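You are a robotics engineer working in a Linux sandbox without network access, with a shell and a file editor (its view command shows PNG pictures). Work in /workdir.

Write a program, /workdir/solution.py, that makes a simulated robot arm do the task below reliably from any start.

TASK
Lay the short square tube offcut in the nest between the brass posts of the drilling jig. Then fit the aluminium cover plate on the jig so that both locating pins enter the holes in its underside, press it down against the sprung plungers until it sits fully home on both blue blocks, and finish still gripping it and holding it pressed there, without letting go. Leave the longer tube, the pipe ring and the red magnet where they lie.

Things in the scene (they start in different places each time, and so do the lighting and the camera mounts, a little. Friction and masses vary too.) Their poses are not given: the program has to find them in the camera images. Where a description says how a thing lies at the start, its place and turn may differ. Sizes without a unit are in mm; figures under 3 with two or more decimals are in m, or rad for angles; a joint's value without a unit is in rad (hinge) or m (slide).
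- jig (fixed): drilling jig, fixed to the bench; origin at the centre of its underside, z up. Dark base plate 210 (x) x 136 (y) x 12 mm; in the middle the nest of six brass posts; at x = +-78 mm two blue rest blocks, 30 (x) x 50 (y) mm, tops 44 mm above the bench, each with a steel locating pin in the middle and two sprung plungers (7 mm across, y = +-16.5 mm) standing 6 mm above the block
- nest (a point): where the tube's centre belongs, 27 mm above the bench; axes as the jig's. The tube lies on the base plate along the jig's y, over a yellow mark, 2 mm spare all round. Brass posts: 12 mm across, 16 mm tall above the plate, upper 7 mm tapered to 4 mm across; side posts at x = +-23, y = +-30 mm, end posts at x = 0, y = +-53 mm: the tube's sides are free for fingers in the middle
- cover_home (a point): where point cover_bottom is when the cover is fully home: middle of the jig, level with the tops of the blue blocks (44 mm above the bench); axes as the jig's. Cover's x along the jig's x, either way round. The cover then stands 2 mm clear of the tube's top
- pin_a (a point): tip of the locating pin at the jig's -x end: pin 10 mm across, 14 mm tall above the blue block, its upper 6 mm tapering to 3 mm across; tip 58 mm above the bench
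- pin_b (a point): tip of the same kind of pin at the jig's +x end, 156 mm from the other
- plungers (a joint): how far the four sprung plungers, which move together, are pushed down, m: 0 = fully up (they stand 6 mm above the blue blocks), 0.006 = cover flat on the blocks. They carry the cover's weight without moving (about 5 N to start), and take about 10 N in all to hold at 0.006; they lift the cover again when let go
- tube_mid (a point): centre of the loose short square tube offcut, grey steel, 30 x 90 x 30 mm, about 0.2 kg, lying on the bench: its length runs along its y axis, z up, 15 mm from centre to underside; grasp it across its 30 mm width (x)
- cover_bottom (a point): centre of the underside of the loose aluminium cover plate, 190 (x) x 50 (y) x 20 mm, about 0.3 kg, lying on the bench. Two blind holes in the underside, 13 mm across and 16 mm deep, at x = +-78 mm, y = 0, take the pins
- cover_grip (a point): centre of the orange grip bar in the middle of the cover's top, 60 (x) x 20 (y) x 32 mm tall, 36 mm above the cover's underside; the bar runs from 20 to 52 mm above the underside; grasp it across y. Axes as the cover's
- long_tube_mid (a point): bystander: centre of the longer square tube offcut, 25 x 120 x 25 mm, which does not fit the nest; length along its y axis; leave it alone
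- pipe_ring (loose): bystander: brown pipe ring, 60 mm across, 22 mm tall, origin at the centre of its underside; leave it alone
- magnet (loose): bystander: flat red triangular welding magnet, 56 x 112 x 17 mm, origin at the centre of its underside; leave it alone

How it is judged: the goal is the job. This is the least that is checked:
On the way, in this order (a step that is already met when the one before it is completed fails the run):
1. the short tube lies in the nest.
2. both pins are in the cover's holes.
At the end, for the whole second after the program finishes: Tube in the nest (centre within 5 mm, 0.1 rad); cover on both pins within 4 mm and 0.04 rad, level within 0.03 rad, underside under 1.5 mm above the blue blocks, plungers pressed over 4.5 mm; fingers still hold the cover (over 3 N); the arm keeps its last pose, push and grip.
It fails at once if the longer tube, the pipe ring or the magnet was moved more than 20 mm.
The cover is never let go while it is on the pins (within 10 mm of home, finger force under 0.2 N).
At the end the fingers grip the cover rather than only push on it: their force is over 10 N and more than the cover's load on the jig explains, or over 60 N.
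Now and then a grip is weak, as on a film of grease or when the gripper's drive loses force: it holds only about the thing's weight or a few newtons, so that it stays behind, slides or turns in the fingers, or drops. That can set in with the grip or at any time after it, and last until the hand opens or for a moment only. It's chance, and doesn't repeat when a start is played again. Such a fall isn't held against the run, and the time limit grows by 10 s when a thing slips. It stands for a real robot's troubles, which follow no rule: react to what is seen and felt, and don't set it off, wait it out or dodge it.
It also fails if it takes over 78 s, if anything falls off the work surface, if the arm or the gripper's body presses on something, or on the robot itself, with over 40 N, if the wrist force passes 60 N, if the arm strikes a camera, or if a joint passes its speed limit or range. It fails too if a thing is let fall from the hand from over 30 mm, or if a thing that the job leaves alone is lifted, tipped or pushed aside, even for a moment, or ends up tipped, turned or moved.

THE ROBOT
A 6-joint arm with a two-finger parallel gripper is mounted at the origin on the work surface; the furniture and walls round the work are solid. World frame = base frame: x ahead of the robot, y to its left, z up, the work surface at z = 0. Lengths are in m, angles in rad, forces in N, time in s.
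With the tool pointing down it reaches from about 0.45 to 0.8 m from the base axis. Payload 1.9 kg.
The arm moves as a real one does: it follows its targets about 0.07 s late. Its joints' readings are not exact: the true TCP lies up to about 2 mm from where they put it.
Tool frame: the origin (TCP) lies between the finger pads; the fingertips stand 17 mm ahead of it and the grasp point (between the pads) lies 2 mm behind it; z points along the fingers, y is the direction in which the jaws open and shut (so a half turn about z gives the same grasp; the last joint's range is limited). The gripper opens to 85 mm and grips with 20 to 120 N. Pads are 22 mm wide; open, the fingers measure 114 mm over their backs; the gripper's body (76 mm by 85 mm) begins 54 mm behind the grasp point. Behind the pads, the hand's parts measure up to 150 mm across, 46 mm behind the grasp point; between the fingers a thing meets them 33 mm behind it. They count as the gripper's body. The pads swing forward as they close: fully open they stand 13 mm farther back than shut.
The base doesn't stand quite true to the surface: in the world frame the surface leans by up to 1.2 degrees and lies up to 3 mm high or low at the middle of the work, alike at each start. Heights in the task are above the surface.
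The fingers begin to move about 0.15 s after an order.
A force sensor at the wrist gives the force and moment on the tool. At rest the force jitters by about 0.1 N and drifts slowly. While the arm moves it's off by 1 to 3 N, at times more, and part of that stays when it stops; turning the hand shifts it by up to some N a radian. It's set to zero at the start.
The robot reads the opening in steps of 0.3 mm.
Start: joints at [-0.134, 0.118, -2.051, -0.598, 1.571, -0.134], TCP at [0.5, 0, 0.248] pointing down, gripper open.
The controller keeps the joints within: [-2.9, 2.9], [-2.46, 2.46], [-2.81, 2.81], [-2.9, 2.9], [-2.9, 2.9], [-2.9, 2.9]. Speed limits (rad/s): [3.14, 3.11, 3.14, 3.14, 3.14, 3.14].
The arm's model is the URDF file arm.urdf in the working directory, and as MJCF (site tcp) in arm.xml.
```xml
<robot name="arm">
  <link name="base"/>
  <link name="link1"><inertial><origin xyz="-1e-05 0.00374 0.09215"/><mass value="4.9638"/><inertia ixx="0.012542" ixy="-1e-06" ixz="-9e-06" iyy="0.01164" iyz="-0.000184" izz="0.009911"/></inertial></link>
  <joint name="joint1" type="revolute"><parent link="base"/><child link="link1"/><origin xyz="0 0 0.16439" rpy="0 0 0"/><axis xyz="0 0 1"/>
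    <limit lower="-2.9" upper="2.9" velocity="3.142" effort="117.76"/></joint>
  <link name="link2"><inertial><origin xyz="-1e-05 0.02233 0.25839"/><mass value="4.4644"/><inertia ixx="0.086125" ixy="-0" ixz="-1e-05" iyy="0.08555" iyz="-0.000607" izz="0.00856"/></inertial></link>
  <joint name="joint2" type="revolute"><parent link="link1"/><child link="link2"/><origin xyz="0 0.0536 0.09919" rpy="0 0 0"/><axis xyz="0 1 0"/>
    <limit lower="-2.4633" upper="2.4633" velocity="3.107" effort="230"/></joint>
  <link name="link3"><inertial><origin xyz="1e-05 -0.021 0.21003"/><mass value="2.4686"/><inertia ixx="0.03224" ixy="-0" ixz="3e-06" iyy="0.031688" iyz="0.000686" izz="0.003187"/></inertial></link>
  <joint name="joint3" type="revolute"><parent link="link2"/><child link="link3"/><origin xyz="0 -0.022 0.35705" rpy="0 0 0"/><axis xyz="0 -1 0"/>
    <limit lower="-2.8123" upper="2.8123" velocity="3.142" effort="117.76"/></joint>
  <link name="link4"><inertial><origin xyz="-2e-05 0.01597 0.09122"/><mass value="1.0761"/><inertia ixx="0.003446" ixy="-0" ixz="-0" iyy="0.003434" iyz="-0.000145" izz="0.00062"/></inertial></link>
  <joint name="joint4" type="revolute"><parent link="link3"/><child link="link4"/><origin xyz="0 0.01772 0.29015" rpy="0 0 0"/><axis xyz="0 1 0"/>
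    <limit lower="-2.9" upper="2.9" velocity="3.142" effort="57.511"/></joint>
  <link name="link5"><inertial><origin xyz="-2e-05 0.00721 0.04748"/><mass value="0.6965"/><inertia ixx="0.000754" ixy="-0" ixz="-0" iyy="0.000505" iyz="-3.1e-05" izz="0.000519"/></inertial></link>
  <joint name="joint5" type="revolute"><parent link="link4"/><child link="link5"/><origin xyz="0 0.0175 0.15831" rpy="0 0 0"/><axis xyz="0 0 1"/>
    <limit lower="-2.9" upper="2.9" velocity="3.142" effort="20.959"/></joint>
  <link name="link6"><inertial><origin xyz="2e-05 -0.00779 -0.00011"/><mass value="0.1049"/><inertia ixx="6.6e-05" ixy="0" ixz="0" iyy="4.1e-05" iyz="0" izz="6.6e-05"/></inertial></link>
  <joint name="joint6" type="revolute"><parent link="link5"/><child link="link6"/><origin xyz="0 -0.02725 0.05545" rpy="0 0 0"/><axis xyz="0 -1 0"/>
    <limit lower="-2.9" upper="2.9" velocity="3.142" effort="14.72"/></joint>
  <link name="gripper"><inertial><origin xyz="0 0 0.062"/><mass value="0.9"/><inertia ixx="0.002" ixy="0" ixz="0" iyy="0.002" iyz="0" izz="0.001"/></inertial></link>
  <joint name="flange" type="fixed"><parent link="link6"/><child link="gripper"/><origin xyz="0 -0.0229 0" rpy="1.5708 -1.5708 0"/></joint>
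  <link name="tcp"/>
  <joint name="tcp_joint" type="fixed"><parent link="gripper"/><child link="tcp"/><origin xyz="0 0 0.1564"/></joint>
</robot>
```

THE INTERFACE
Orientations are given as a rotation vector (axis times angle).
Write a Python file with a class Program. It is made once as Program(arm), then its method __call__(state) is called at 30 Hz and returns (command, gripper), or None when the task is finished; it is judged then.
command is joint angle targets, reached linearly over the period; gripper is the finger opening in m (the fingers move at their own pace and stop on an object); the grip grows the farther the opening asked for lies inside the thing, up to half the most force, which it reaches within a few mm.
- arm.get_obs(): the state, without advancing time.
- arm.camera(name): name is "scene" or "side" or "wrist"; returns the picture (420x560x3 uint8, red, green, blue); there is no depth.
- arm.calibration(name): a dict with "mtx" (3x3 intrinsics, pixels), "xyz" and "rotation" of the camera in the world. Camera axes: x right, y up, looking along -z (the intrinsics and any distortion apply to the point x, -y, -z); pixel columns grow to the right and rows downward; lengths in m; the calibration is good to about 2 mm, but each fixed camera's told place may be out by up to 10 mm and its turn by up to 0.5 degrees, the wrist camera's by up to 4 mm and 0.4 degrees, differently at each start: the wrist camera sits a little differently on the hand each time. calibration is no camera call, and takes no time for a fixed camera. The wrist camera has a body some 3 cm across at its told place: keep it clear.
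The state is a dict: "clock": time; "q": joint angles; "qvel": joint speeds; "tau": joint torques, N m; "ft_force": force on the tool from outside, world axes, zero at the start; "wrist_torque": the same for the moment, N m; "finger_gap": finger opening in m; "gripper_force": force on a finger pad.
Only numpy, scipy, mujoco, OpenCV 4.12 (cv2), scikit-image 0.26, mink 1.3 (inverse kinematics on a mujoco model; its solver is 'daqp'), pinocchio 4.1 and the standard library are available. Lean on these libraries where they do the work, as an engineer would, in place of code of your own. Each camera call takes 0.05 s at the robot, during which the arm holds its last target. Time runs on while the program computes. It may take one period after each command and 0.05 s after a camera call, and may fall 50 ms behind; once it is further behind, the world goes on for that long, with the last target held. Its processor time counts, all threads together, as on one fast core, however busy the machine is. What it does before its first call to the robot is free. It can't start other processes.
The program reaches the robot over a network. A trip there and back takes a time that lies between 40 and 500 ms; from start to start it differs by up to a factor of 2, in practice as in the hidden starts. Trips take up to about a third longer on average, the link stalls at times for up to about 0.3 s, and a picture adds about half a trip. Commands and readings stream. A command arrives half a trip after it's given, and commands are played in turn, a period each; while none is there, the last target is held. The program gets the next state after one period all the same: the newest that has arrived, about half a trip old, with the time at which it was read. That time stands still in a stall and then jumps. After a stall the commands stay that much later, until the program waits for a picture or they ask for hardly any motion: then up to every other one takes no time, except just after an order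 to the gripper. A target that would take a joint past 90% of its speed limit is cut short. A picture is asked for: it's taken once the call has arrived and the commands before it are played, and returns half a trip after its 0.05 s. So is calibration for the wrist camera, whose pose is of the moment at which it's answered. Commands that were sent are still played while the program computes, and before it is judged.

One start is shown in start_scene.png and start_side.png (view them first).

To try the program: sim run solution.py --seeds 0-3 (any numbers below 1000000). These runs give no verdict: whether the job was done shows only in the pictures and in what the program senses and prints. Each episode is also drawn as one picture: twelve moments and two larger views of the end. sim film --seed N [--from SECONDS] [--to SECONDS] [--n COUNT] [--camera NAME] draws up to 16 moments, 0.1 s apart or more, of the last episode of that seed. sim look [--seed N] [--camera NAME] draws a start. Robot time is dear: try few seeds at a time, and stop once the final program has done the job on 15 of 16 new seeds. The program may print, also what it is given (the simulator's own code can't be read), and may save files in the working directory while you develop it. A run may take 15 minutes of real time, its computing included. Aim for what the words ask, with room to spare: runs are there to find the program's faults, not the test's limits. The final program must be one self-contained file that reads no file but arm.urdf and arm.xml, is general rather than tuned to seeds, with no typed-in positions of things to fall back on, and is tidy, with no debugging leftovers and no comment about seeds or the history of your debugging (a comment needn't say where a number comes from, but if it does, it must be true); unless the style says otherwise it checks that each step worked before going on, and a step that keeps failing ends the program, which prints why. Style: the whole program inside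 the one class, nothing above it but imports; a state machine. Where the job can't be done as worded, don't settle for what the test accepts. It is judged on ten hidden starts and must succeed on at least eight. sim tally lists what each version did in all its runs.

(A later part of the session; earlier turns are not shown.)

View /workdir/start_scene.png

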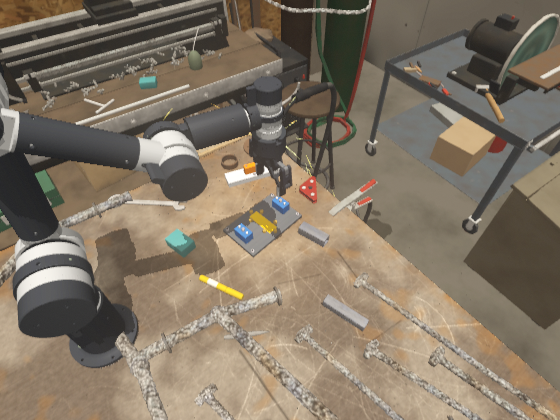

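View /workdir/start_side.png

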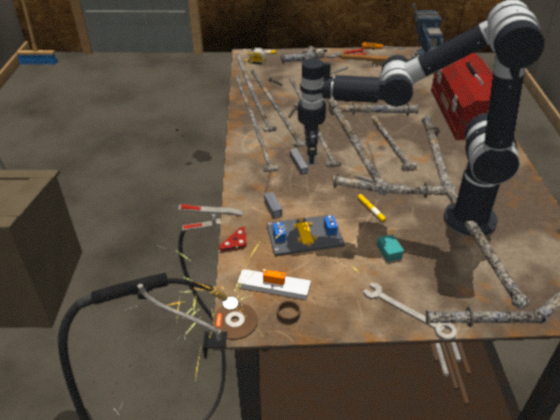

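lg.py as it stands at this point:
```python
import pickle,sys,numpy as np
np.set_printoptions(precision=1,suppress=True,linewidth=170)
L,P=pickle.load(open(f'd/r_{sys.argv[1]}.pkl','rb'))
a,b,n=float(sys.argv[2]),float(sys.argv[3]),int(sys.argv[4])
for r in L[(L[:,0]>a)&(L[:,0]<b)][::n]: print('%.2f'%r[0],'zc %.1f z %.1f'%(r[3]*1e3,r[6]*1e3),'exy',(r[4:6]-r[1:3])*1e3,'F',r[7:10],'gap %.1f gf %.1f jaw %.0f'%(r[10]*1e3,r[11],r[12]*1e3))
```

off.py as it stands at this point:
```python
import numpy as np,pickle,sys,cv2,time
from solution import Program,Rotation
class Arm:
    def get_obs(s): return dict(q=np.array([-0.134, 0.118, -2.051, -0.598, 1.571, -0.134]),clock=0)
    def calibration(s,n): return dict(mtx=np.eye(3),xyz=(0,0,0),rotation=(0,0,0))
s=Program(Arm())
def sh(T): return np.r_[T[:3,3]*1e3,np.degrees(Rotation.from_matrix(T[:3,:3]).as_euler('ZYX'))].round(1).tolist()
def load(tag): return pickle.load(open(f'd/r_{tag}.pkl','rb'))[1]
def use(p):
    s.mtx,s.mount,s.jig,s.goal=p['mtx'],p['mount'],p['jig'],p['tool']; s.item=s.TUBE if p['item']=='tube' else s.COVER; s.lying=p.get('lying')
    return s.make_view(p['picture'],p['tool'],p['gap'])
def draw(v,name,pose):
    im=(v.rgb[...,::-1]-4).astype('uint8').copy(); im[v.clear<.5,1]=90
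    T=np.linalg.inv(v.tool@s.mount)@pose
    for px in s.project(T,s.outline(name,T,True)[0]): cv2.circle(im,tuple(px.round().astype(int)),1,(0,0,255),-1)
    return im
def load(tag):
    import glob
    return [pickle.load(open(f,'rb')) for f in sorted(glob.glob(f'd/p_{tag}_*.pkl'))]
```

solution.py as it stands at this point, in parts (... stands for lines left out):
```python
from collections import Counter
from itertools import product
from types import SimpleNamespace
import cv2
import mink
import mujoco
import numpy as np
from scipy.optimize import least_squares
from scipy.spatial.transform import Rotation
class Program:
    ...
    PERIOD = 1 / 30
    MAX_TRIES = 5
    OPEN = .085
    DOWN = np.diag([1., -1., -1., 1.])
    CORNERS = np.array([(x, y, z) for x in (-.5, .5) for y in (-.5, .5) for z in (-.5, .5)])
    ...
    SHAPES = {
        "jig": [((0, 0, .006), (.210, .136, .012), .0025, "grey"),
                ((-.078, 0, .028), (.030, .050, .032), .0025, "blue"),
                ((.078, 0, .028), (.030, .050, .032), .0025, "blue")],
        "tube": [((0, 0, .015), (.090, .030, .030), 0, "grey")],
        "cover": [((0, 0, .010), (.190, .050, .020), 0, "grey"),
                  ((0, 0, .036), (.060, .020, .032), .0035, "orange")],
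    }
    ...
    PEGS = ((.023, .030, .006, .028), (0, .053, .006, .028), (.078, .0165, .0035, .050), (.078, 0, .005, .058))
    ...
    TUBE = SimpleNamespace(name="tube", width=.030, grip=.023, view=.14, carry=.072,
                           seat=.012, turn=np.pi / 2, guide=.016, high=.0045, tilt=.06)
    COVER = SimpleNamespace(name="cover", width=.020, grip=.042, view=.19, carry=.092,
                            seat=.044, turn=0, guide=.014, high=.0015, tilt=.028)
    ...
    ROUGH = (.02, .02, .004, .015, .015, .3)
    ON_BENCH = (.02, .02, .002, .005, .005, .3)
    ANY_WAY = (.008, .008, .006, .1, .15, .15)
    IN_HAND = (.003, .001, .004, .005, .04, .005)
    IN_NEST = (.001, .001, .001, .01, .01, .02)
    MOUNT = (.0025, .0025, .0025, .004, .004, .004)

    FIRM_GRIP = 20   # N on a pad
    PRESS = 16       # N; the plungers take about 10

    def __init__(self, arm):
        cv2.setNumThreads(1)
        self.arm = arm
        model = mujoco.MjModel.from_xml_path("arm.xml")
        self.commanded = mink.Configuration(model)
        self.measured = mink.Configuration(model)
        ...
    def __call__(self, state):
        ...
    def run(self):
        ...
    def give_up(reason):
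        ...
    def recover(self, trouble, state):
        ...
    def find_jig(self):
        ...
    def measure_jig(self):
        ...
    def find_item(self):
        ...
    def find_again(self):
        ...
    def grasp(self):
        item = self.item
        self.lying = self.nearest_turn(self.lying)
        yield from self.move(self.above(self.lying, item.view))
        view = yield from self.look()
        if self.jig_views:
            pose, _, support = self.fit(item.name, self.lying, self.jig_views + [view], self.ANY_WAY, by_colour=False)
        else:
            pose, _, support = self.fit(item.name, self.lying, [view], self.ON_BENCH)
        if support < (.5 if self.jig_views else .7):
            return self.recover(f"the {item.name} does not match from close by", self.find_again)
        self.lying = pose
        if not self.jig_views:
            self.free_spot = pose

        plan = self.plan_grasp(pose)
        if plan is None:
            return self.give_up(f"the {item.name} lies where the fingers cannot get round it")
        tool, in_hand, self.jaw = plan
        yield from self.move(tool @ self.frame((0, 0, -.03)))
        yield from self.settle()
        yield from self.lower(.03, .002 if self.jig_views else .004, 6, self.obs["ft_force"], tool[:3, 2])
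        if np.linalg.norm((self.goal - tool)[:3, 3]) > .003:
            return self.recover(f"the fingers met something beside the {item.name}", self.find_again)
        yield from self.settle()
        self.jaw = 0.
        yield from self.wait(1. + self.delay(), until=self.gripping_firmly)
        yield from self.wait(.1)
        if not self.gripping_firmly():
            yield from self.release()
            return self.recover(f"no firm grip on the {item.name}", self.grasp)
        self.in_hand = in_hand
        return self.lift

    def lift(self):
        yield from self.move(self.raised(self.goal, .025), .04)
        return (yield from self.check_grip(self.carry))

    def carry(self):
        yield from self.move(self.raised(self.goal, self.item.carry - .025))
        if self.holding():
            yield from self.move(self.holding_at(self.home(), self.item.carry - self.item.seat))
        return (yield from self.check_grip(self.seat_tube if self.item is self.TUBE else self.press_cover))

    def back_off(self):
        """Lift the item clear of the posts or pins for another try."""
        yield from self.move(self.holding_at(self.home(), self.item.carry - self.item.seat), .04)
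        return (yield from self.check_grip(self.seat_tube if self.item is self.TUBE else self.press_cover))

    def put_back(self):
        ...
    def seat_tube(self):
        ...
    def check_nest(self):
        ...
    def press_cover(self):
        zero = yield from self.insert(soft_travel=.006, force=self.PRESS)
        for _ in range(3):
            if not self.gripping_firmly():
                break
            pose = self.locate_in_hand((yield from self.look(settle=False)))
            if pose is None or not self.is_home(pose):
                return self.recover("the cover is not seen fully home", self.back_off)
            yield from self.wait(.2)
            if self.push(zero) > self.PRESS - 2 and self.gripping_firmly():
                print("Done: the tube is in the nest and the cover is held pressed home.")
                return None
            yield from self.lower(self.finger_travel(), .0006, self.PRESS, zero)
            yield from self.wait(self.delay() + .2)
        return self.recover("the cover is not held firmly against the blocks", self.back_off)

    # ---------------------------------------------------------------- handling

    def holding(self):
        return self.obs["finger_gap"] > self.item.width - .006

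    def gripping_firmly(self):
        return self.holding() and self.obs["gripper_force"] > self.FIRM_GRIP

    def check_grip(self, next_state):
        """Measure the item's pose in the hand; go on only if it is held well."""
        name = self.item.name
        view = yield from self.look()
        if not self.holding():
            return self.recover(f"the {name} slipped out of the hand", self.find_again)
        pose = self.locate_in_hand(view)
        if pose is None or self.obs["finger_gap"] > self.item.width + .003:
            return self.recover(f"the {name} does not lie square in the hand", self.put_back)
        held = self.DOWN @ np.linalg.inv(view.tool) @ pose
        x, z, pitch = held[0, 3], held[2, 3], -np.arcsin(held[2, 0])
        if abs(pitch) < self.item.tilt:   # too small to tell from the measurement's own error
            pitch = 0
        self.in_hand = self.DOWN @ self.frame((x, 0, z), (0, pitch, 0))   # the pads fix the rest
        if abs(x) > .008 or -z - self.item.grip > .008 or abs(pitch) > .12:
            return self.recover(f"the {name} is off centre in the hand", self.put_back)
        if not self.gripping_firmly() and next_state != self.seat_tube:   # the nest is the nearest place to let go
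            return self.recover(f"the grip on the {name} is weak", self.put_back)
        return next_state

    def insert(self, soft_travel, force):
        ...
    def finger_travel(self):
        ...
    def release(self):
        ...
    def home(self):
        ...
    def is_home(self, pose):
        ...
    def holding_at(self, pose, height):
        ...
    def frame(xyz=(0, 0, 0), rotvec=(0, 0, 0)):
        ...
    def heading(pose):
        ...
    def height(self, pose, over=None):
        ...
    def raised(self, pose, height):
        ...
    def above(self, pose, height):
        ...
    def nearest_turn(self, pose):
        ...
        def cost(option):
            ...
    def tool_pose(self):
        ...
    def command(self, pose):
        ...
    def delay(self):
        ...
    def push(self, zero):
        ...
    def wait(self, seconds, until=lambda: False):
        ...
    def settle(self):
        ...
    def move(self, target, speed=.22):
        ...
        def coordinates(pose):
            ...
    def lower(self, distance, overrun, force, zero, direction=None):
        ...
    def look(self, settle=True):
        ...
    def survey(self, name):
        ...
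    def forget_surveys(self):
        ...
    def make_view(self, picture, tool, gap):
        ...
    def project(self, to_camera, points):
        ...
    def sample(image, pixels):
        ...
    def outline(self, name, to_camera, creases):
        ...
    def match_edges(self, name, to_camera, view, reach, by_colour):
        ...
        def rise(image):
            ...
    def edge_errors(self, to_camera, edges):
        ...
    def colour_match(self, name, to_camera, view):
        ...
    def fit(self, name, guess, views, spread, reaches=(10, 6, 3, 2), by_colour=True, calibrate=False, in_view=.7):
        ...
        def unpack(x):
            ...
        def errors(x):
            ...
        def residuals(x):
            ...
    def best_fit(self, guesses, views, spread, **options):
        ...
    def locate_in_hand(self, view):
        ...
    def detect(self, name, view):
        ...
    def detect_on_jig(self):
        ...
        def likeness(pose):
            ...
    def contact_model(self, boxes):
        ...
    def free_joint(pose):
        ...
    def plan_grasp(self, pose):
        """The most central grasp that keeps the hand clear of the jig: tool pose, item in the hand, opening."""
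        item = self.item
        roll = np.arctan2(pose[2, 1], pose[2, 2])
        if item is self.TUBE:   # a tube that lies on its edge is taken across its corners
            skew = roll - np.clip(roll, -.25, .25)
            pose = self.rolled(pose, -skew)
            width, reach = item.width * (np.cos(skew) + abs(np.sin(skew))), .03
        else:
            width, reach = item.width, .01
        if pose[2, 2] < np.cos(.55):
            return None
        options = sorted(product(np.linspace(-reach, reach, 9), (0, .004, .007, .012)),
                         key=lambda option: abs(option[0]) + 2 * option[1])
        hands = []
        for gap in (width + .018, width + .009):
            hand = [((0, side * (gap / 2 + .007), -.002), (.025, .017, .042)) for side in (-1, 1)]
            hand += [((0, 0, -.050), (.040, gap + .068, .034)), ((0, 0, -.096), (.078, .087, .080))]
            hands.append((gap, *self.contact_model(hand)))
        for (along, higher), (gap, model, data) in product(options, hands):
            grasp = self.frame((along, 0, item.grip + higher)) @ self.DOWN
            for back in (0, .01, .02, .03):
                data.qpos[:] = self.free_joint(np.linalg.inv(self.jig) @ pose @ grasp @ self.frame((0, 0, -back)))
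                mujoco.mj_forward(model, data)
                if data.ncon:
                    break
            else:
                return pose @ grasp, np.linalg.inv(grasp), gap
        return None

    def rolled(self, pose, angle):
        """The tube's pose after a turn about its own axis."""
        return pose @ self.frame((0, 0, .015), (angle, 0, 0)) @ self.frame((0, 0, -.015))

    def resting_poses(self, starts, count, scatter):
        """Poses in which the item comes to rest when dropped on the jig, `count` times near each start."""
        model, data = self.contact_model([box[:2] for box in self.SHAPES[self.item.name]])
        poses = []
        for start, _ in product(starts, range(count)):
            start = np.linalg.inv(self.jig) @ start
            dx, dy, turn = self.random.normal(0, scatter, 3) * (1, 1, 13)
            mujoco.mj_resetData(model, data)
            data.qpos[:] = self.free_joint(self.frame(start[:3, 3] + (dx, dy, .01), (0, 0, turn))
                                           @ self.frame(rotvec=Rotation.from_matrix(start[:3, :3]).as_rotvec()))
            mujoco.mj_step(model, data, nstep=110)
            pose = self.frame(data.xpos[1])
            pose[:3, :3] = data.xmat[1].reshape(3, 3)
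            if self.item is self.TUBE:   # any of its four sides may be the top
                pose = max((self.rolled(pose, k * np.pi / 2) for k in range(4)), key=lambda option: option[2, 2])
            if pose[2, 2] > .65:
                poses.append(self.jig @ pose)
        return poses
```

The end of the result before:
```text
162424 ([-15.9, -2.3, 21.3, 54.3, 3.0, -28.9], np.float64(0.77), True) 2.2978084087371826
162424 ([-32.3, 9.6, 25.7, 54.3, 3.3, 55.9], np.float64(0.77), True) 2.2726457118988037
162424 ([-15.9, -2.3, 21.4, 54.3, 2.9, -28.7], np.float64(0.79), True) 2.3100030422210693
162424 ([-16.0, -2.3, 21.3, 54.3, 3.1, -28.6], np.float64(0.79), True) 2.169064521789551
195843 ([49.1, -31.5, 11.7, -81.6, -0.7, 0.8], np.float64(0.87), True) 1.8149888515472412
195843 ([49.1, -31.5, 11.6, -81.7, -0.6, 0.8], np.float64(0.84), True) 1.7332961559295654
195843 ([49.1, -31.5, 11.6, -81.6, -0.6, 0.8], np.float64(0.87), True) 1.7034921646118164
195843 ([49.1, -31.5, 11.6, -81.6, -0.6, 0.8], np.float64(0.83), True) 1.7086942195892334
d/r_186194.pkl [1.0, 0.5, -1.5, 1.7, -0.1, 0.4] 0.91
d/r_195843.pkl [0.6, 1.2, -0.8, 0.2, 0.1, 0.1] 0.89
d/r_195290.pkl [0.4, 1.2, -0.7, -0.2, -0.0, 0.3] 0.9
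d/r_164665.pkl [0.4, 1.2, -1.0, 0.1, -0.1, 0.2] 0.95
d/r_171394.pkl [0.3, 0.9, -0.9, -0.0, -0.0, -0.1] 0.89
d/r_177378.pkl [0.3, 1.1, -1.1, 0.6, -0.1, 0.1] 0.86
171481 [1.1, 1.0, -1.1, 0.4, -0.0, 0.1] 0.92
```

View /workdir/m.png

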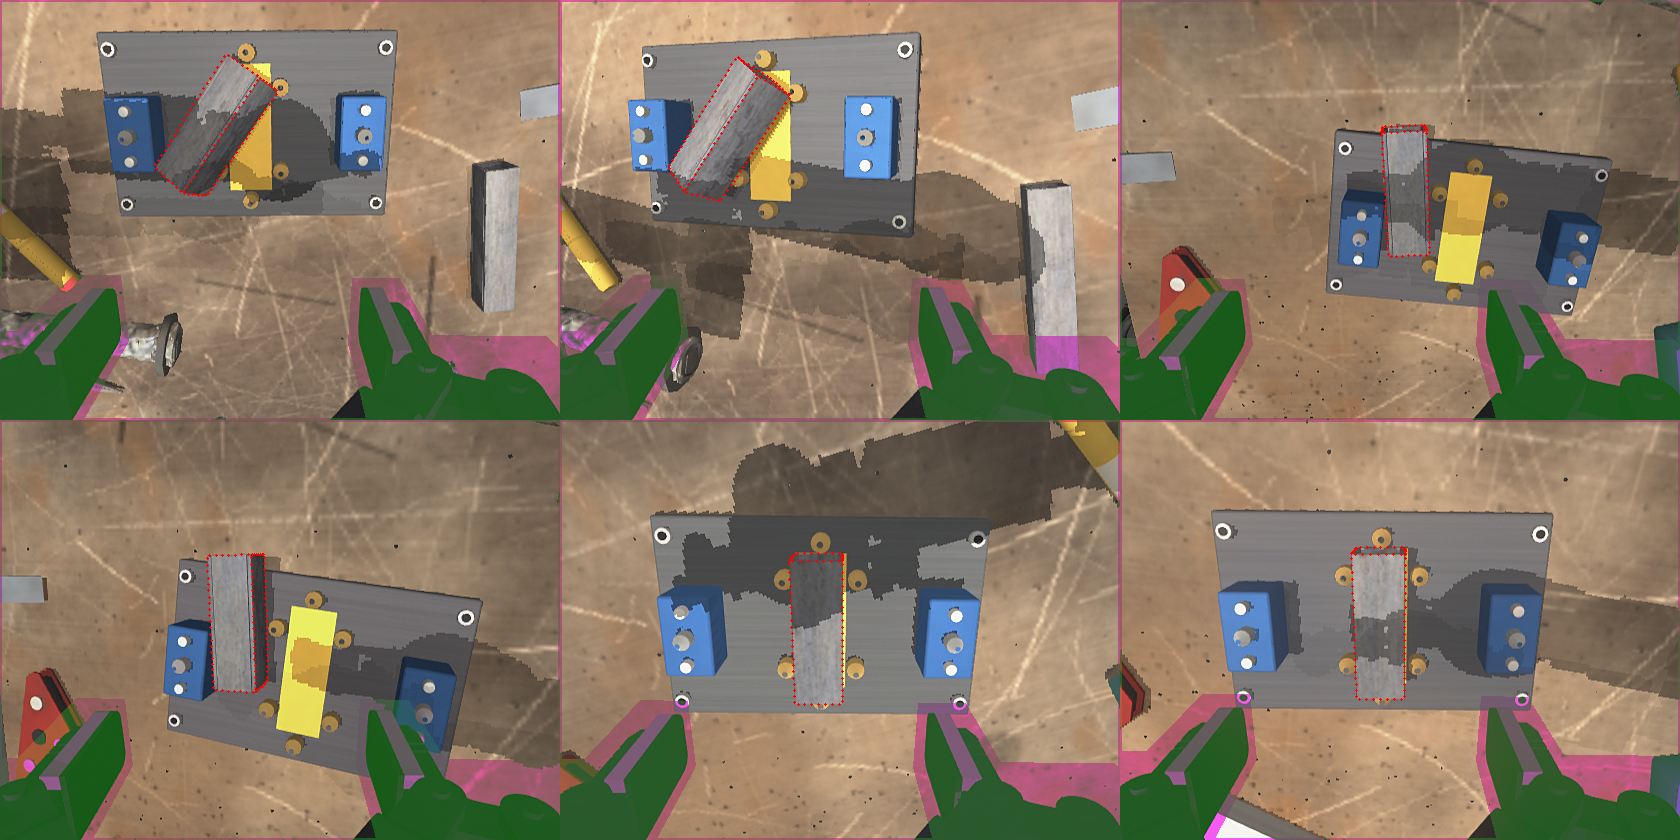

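```bash
cd /workdir; python - <<'E'
s=open('solution.py').read()
def rep(a,b,n=1):
    global s
    assert s.count(a)==n,(a,s.count(a))
    s=s.replace(a,b)
rep('''    FIRM_GRIP = 20   # N on a pad
    PRESS = 16       # N; the plungers take about 10
''','''    FIRM_GRIP = 30   # N on a pad, needed to carry a thing off; a sound grip gives about 60
    LEAST_GRIP = 15  # N on a pad, needed to press the cover and hold it
    PRESS = 16       # N; the plungers take about 10
''')
rep('''    def gripping_firmly(self):
        return self.holding() and self.obs["gripper_force"] > self.FIRM_GRIP

    def check_grip(self, next_state):
        """Measure the item's pose in the hand; go on only if it is held well."""''','''    def gripping(self, force):
        return self.holding() and self.obs["gripper_force"] > force

    def check_over_jig(self):
        if self.item is self.TUBE:   # even if the grip is weak, the nest is the nearest place to let go
            return (yield from self.check_grip(0, self.seat_tube))
        return (yield from self.check_grip(self.LEAST_GRIP, self.press_cover))

    def check_grip(self, force, next_state):
        """Measure the item's pose in the hand; go on only if it is held well."""''')
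rep("self.check_grip(self.seat_tube if self.item is self.TUBE else self.press_cover))","self.check_over_jig())",2)
rep("self.check_grip(self.carry)","self.check_grip(self.FIRM_GRIP, self.carry)")
rep('''if not self.gripping_firmly() and next_state != self.seat_tube:   # the nest is the nearest place to let go''','if not self.gripping(force):')
rep("until=self.gripping_firmly)","until=lambda: self.gripping(self.FIRM_GRIP))")
rep('''        if not self.gripping_firmly():
            yield from self.release()''','''        if not self.gripping(self.FIRM_GRIP):
            yield from self.release()''')
rep("self.gripping_firmly()","self.gripping(self.LEAST_GRIP)",2)
rep('''        roll = np.arctan2(pose[2, 1], pose[2, 2])
        if item is self.TUBE:   # a tube that lies on its edge is taken across its corners
''','''        if item is self.TUBE:   # a tube that lies on its edge is taken across its corners
            pose = self.best_side_up(pose)
            roll = np.arctan2(pose[2, 1], pose[2, 2])
''')
rep('''            if self.item is self.TUBE:   # any of its four sides may be the top
                pose = max((self.rolled(pose, k * np.pi / 2) for k in range(4)), key=lambda option: option[2, 2])
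''','''            if self.item is self.TUBE:
                pose = self.best_side_up(pose)
''')
rep('''    def resting_poses''','''    def best_side_up(self, pose):
        """The tube's four sides are alike: call the one that faces most nearly up its top."""
        return max((self.rolled(pose, k * np.pi / 2) for k in range(4)), key=lambda option: option[2, 2])

    def resting_poses''')
open('solution.py','w').write(s)
E
cat > inj2.py <<'E'
    DROP=1
    def inject(self,r):
        if self.cur=='press_cover' and 'w' not in self.dropped and self.height(self.lying)<.048: self.dropped['w']=1; print('  WEAK')
        if self.dropped.get('w')==1:
            if r[1]>0: self.dropped['w']=2
            else: return r[0],.0196
        return r
E
cat > inj3.py <<'E'
    DROP=1
    def inject(self,r):
        if self.cur=='lift' and 't' not in self.dropped: self.dropped['t']=1; self.force_open=22; print('  LEAVE')
        if self.cur=='carry' and self.item is self.COVER and 'c' not in self.dropped and np.linalg.norm((self.goal-self.free_spot)[:2,3])>.03: self.dropped['c']=1; self.force_open=9; print('  DROP')
        if self.force_open>0:
            self.force_open-=1; return r[0],self.item.width+.006
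        return r
E
cat solution.py dev_tail.py inj2.py > dev.py; sim run dev.py --seeds 10; cat solution.py dev_tail.py inj3.py > dev.py; sim run dev.py --seeds 11; (cat solution.py dev_tail.py; echo "    DROP=dict(tube=[.06],cover=[0])") > dev.py; sim run dev.py --seeds 7
```

```text
seed 10: ran (49.08 s, 0.95 s of it while the program computed)
  peaks (forces smoothed over 0.04 s; joint_speed as a share of its limit): {'wrist_N': 17.59, 'joint_speed': 0.73}
  printed:
      tag 164180
      8.5 measure_jig jig 0.95 [509.1, 1.3, -0.3, -11.7, -0.8, -0.5] mount [2.1, -1.3, -0.2, -0.6, 0.3, 0.1]
      16.0 grasp tube 1.00 [515.6, -223.2, 1.0, -96.1, -0.6, 1.0]
      21.1 lift sup 0.98 n 1 hand [-0.3, -0.3, -22.9, 0.1, -0.2, 0.1]
      23.4 carry sup 0.96 n 1 hand [-0.6, -0.3, -23.6, 0.1, -0.1, 0.1]
      31.4 check_nest tube 0.89 home [0.4, 1.2, -1.0, -0.3, -0.1, 0.3]
      33.7 grasp cover 1.00 [487.2, 309.1, -4.9, 12.1, -0.5, -0.6]
      39.2 lift sup 0.86 n 1 hand [-0.2, -0.3, -41.5, 0.3, -0.3, 0.0]
      41.9 carry sup 0.86 n 4 hand [-0.1, -0.3, -41.6, 0.2, -0.6, 0.0]
      WEAK
      47.4 press_cover sup 0.87 n 4 hand [-0.2, -0.4, -41.6, 0.3, -0.4, 0.0] home [0.8, -0.3, -0.5, 0.3, -0.6, 0.0]
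    Done: the tube is in the nest and the cover is held pressed home.
      end 164180 F [-4.2  0.6 17.1] grip 23.7 delay 0.27
seed 10 drawn, picture: /workdir/pics/film_16_10.png
1 run
seed 11: ran (87.37 s, 1.0 s of it while the program computed)
  peaks (forces smoothed over 0.04 s; joint_speed as a share of its limit): {'wrist_N': 32.66, 'joint_speed': 0.71}
  printed:
      tag 163807
      9.1 measure_jig jig 0.93 [516.7, 71.6, -1.0, -15.9, -0.7, -0.5] mount [-1.3, -2.1, -0.1, -0.6, -0.0, 0.2]
      12.3 grasp tube 1.00 [498.2, -162.9, 0.5, 12.7, -0.4, -0.8]
      LEAVE
    18.3 s: the tube slipped out of the hand; going to find_again
      22.2 grasp tube 1.00 [499.5, -166.9, 0.6, 12.6, -0.5, -0.8]
      28.1 lift sup 0.97 n 1 hand [-0.9, 0.4, -23.7, 0.0, 1.0, -0.1]
      30.7 carry sup 0.89 n 1 hand [-1.1, 0.6, -24.6, -0.0, 0.2, -0.0]
      40.1 check_nest tube 0.86 home [1.1, -1.1, -1.4, -0.2, 0.1, 0.1]
      44.5 grasp cover 0.99 [554.1, 324.6, -4.3, -60.8, -0.8, -0.1]
      51.1 lift sup 0.87 n 4 hand [-0.1, 0.3, -68.0, 0.5, -0.6, 0.1]
    51.1 s: the cover is off centre in the hand; going to put_back
      56.6 grasp cover 1.00 [554.4, 324.8, -4.3, -60.2, -0.8, -0.0]
      63.0 lift sup 0.87 n 1 hand [0.3, 0.3, -41.6, 0.3, -0.5, 0.1]
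      DROP
    65.9 s: the cover slipped out of the hand; going to find_again
      69.6 grasp cover 0.99 [567.0, 239.0, -3.3, -44.0, -0.7, -0.3]
      75.7 lift sup 0.86 n 1 hand [-0.1, 0.3, -41.5, 0.2, -0.7, 0.1]
      end 163807 F [-0.  -0.2 -2.8] grip 61.4 delay 0.35
      end 163807 F [-0.3  0.1 -3.6] grip 61.4 delay 0.35
      end 163807 F [-0.4 -0.1 -4.2] grip 61.4 delay 0.35
      end 163807 F [ 0.1  0.2 -3.9] grip 61.4 delay 0.35
      end 163807 F [-0.6  0.  -3.9] grip 61.3 delay 0.35
      end 163807 F [-0.3  0.1 -3.6] grip 61.3 delay 0.35
      end 163807 F [-0.5 -0.1 -3.3] grip 61.4 delay 0.35
      78.4 carry sup 0.86 n 1 hand [-0.1, 0.3, -41.5, 0.3, -0.7, 0.1]
      85.5 press_cover sup 0.80 n 21 hand [-0.4, 0.2, -41.3, 0.3, -0.2, 0.1] home [0.6, 0.4, -0.1, 0.3, -0.4, 0.1]
    Done: the tube is in the nest and the cover is held pressed home.
      end 163807 F [-5.   0.2 18. ] grip 64.4 delay 0.35
seed 11 drawn, picture: /workdir/pics/film_17_11.png
1 run
seed 7: ran (69.98 s, 3.07 s of it while the program computed)
  peaks (forces smoothed over 0.04 s; joint_speed as a share of its limit): {'wrist_N': 19.1, 'joint_speed': 0.72}
  printed:
      tag 162424
      8.1 measure_jig jig 0.95 [507.0, -5.7, -0.1, -9.1, -0.7, -0.5] mount [1.3, 0.4, 2.8, -0.4, 0.1, 0.3]
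      13.2 grasp tube 1.00 [498.7, -152.8, 0.1, 77.9, 0.5, -0.9]
      17.9 lift sup 1.00 n 1 hand [-0.6, -0.0, -23.1, 0.1, 0.0, 0.0]
      DROP tube 0.06
    19.9 s: the tube slipped out of the hand; going to find_again
       on jig [-28.7, 11.2, 22.8, 53.7, 0.4, 44.9] last [8.5, -40.7, 69.6, 89.1, -0.2, 0.3]
      26.8 grasp tube 0.70 [480.4, 10.1, 21.6, 44.3, 0.9, 43.3]
       plan [0.0, 0.0, -27.0, 0.0, 0.0, 0.0] 0.05
      33.2 lift sup 0.43 n 21
    33.2 s: the tube does not lie square in the hand; going to put_back
      39.2 grasp tube 1.00 [492.7, -152.3, 0.1, 79.0, 0.5, -0.8]
      43.9 lift sup 0.98 n 1 hand [-0.5, 0.2, -23.3, 0.1, 0.2, 0.1]
      45.9 carry sup 1.00 n 1 hand [-0.4, 0.0, -23.1, 0.2, 0.1, 0.1]
      52.1 check_nest tube 0.78 home [0.6, -0.9, -1.2, 0.3, 0.0, 0.1]
      52.1 check_nest tube 0.84 home [0.6, -1.2, -1.1, 0.5, 0.0, -0.1]
      56.2 grasp cover 1.00 [511.2, 238.2, -2.6, 111.1, 0.7, -0.3]
      61.1 lift sup 0.85 n 5 hand [-0.2, -0.1, -42.9, 0.2, -0.8, -0.0]
      64.0 carry sup 0.84 n 1 hand [-0.3, -0.2, -42.4, 0.2, -0.3, 0.0]
      68.4 press_cover sup 0.86 n 1 hand [-0.4, -0.1, -42.4, 0.3, -0.2, 0.0] home [0.8, -0.2, -0.2, 0.3, -0.4, 0.0]
    Done: the tube is in the nest and the cover is held pressed home.
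      end 162424 F [-4.8  0.5 17. ] grip 64.0 delay 0.22
seed 7 drawn, picture: /workdir/pics/film_18_7.png
1 run
```

```bash
cd /workdir; python lg.py 163807 48.5 55 4; cat > t7.py <<'E'
from off import *
P=load(164180); v=use(P[0]); s.mount=P[-1]['mount']; s.jig=P[-1]['jig']
f=s.fit
def g(*a,**k):
    r=f(*a,**k); print(sh(a[1]),sh(r[0]),round(r[2],2)); return r
s.fit=g; print(s.detect('tube',v))
cv2.imwrite('m.png',np.hstack([P[0]['picture'][...,::-1],cv2.cvtColor((v.colours['grey']*v.clear*255).astype('uint8'),8)]))
E
python t7.py
```

View /workdir/m.png

```text
48.54 zc 40.3 z 44.4 exy [ 0. -0.] F [-0.5  0.4  0. ] gap 38.1 gf 0.0 jaw 38
48.68 zc 38.8 z 42.8 exy [ 0. -0.] F [-0.5 -0.1  0.5] gap 38.1 gf 0.0 jaw 38
48.82 zc 37.7 z 41.2 exy [ 0. -0.] F [-0.6  0.   0.1] gap 38.1 gf 0.0 jaw 38
48.95 zc 37.7 z 39.7 exy [ 0. -0.] F [-0.4  0.2  0.1] gap 38.1 gf 0.0 jaw 38
49.08 zc 37.7 z 38.2 exy [ 0.  -0.1] F [-0.4  0.3  0.2] gap 38.1 gf 0.0 jaw 38
49.21 zc 37.7 z 37.4 exy [-0.1 -0.1] F [-0.4  0.2  0.2] gap 38.1 gf 0.0 jaw 0
49.35 zc 37.7 z 37.4 exy [-0.1 -0.1] F [-0.5  0.2  0.3] gap 38.1 gf 0.0 jaw 0
49.48 zc 37.7 z 37.4 exy [-0.1 -0.1] F [-0.4  0.3  0.4] gap 38.1 gf 0.0 jaw 0
49.62 zc 37.7 z 37.4 exy [-0.1 -0.1] F [-0.4  0.3  0.1] gap 28.4 gf 0.0 jaw 0
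49.74 zc 37.7 z 37.7 exy [ 0.2 -0. ] F [-0.6  0.2 -1.7] gap 19.0 gf 61.7 jaw 0
49.88 zc 39.4 z 37.7 exy [ 0.2 -0. ] F [-0.7 -0.1  0.7] gap 19.0 gf 61.9 jaw 0
50.00 zc 46.6 z 37.7 exy [ 0.3 -0.1] F [-0.2  0.2 -1.4] gap 19.3 gf 38.1 jaw 0
50.15 zc 56.1 z 37.7 exy [ 0.4 -0.2] F [ 0.   0.1 -2.1] gap 19.6 gf 36.4 jaw 0
50.27 zc 62.0 z 41.6 exy [ 0.3 -0.3] F [-0.2  0.  -2.9] gap 19.6 gf 31.7 jaw 0
50.42 zc 62.7 z 54.1 exy [1.2 0.1] F [-0.5 -0.1 -1.6] gap 19.3 gf 22.0 jaw 0
50.55 zc 62.7 z 62.9 exy [1.6 0.3] F [ 0.   0.3 -1.9] gap 18.5 gf 35.6 jaw 0
50.68 zc 62.7 z 64.5 exy [1.5 0.2] F [-0.1  0.4 -0.8] gap 18.0 gf 35.6 jaw 0
51.23 zc 61.2 z 63.9 exy [ 0.7 -0. ] F [0.8 0.9 4.8] gap 18.0 gf 39.3 jaw 0
51.36 zc 59.1 z 63.8 exy [ 0.6 -0.1] F [0.9 0.9 4.6] gap 18.0 gf 40.0 jaw 0
51.48 zc 58.0 z 63.4 exy [ 0.4 -0.1] F [0.8 1.2 5.2] gap 18.0 gf 41.3 jaw 0
51.62 zc 56.9 z 59.8 exy [-0.5 -0.5] F [0.6 1.5 4.2] gap 18.8 gf 37.2 jaw 0
51.76 zc 55.7 z 58.2 exy [-0.5 -0.5] F [-0.9  0.1  4.5] gap 18.8 gf 36.4 jaw 0
51.88 zc 54.6 z 57.0 exy [-0.5 -0.5] F [-2.  -0.5  4.1] gap 18.8 gf 36.4 jaw 0
52.00 zc 53.4 z 55.9 exy [-0.4 -0.4] F [-1.7 -0.4  4.4] gap 19.0 gf 36.4 jaw 0
52.13 zc 52.3 z 54.8 exy [-0.3 -0.4] F [-1.8 -0.6  4.2] gap 19.0 gf 36.4 jaw 0
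52.29 zc 51.1 z 53.5 exy [-0.3 -0.3] F [-1.7 -0.7  4.5] gap 19.0 gf 36.4 jaw 0
52.42 zc 50.0 z 52.3 exy [-0.3 -0.3] F [-1.6 -0.5  4.2] gap 19.0 gf 36.4 jaw 0
52.55 zc 48.9 z 51.3 exy [-0.3 -0.3] F [-1.8 -0.4  4.2] gap 19.0 gf 36.4 jaw 0
52.69 zc 47.7 z 50.0 exy [-0.3 -0.3] F [-1.2 -0.4  4.1] gap 19.0 gf 36.4 jaw 0
52.83 zc 46.6 z 48.9 exy [-0.3 -0.3] F [-1.  -0.3  4.3] gap 19.3 gf 36.4 jaw 0
52.96 zc 45.4 z 47.8 exy [-0.3 -0.3] F [-0.5  0.5  4.4] gap 19.3 gf 36.4 jaw 0
53.08 zc 44.3 z 46.7 exy [-0.4 -0.3] F [0.6 0.6 4.3] gap 19.3 gf 36.4 jaw 0
53.22 zc 43.2 z 45.6 exy [-0.4 -0.3] F [-0.2  0.5  4.4] gap 19.3 gf 36.4 jaw 0
53.33 zc 42.0 z 44.5 exy [-0.3 -0.2] F [-0.8  0.   4.7] gap 19.3 gf 36.4 jaw 0
53.49 zc 40.9 z 43.2 exy [-0.3 -0.2] F [-1.7 -0.3  4.3] gap 19.3 gf 36.4 jaw 0
53.58 zc 39.7 z 42.5 exy [-0.3 -0.2] F [-1.8 -0.4  4.2] gap 19.3 gf 36.4 jaw 0
53.58 zc 39.7 z 42.5 exy [-0.3 -0.2] F [-1.8 -0.4  4.2] gap 19.3 gf 36.4 jaw 0
53.88 zc 38.9 z 40.8 exy [-0.2 -0.1] F [-2.  -0.5  3.8] gap 19.3 gf 36.4 jaw 0
54.02 zc 37.7 z 40.8 exy [-0.1 -0. ] F [-1.8 -0.3  4.4] gap 19.3 gf 36.4 jaw 0
54.16 zc 36.6 z 39.8 exy [0.1 0.1] F [-1.  -0.2  4. ] gap 19.3 gf 36.4 jaw 0
54.29 zc 35.7 z 39.1 exy [0.1 0.1] F [-1.7 -0.3  4.2] gap 19.6 gf 36.4 jaw 32
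54.42 zc 35.7 z 37.9 exy [0.  0.1] F [-1.6  0.1  4.1] gap 19.6 gf 36.4 jaw 32
54.55 zc 35.7 z 36.8 exy [0.  0.1] F [-1.3 -0.3  4.2] gap 19.6 gf 36.4 jaw 32
54.69 zc 35.7 z 35.7 exy [0.  0.1] F [-0.4  0.   4.3] gap 19.6 gf 36.4 jaw 32
54.82 zc 35.7 z 35.5 exy [-0.  0.] F [-0.4  0.3  0.6] gap 26.5 gf 0.0 jaw 32
54.96 zc 38.4 z 35.4 exy [-0. -0.] F [-0.4 -0.   0.4] gap 31.9 gf 0.0 jaw 32
[441.7, 283.7, -4.1, -11.7, -0.8, -0.5] [440.9, 287.2, -4.1, 12.2, -0.6, -0.7] 0.42
[677.5, -117.2, 2.9, 108.3, 0.8, -0.4] [674.9, -118.2, 3.1, 108.2, 0.8, -0.5] 0.58
[254.3, -149.4, -1.6, 10.8, -0.5, -0.7] [258.4, -142.6, -1.8, 5.4, -0.6, -0.7] 0.1
[688.5, -153.2, 3.4, 108.3, 0.8, -0.4] [688.8, -153.8, 2.5, 103.1, 0.8, -0.2] 0.18
[250.8, 145.4, -4.9, 85.8, 0.6, -0.7] [268.2, 144.1, -5.3, 85.8, 0.7, -0.7] 0.26
[274.7, 112.9, -4.2, -11.7, -0.8, -0.5] [257.7, 116.8, -3.8, -9.0, -0.8, -0.5] 0.14
[292.6, -141.9, -1.3, 10.8, -0.5, -0.7] [290.7, -134.6, -1.1, 9.3, -0.6, -0.8] 0.14
[476.4, 273.5, -3.6, -11.7, -0.8, -0.5] [479.4, 275.7, -3.6, -12.8, -0.8, -0.5] 0.02
None
```

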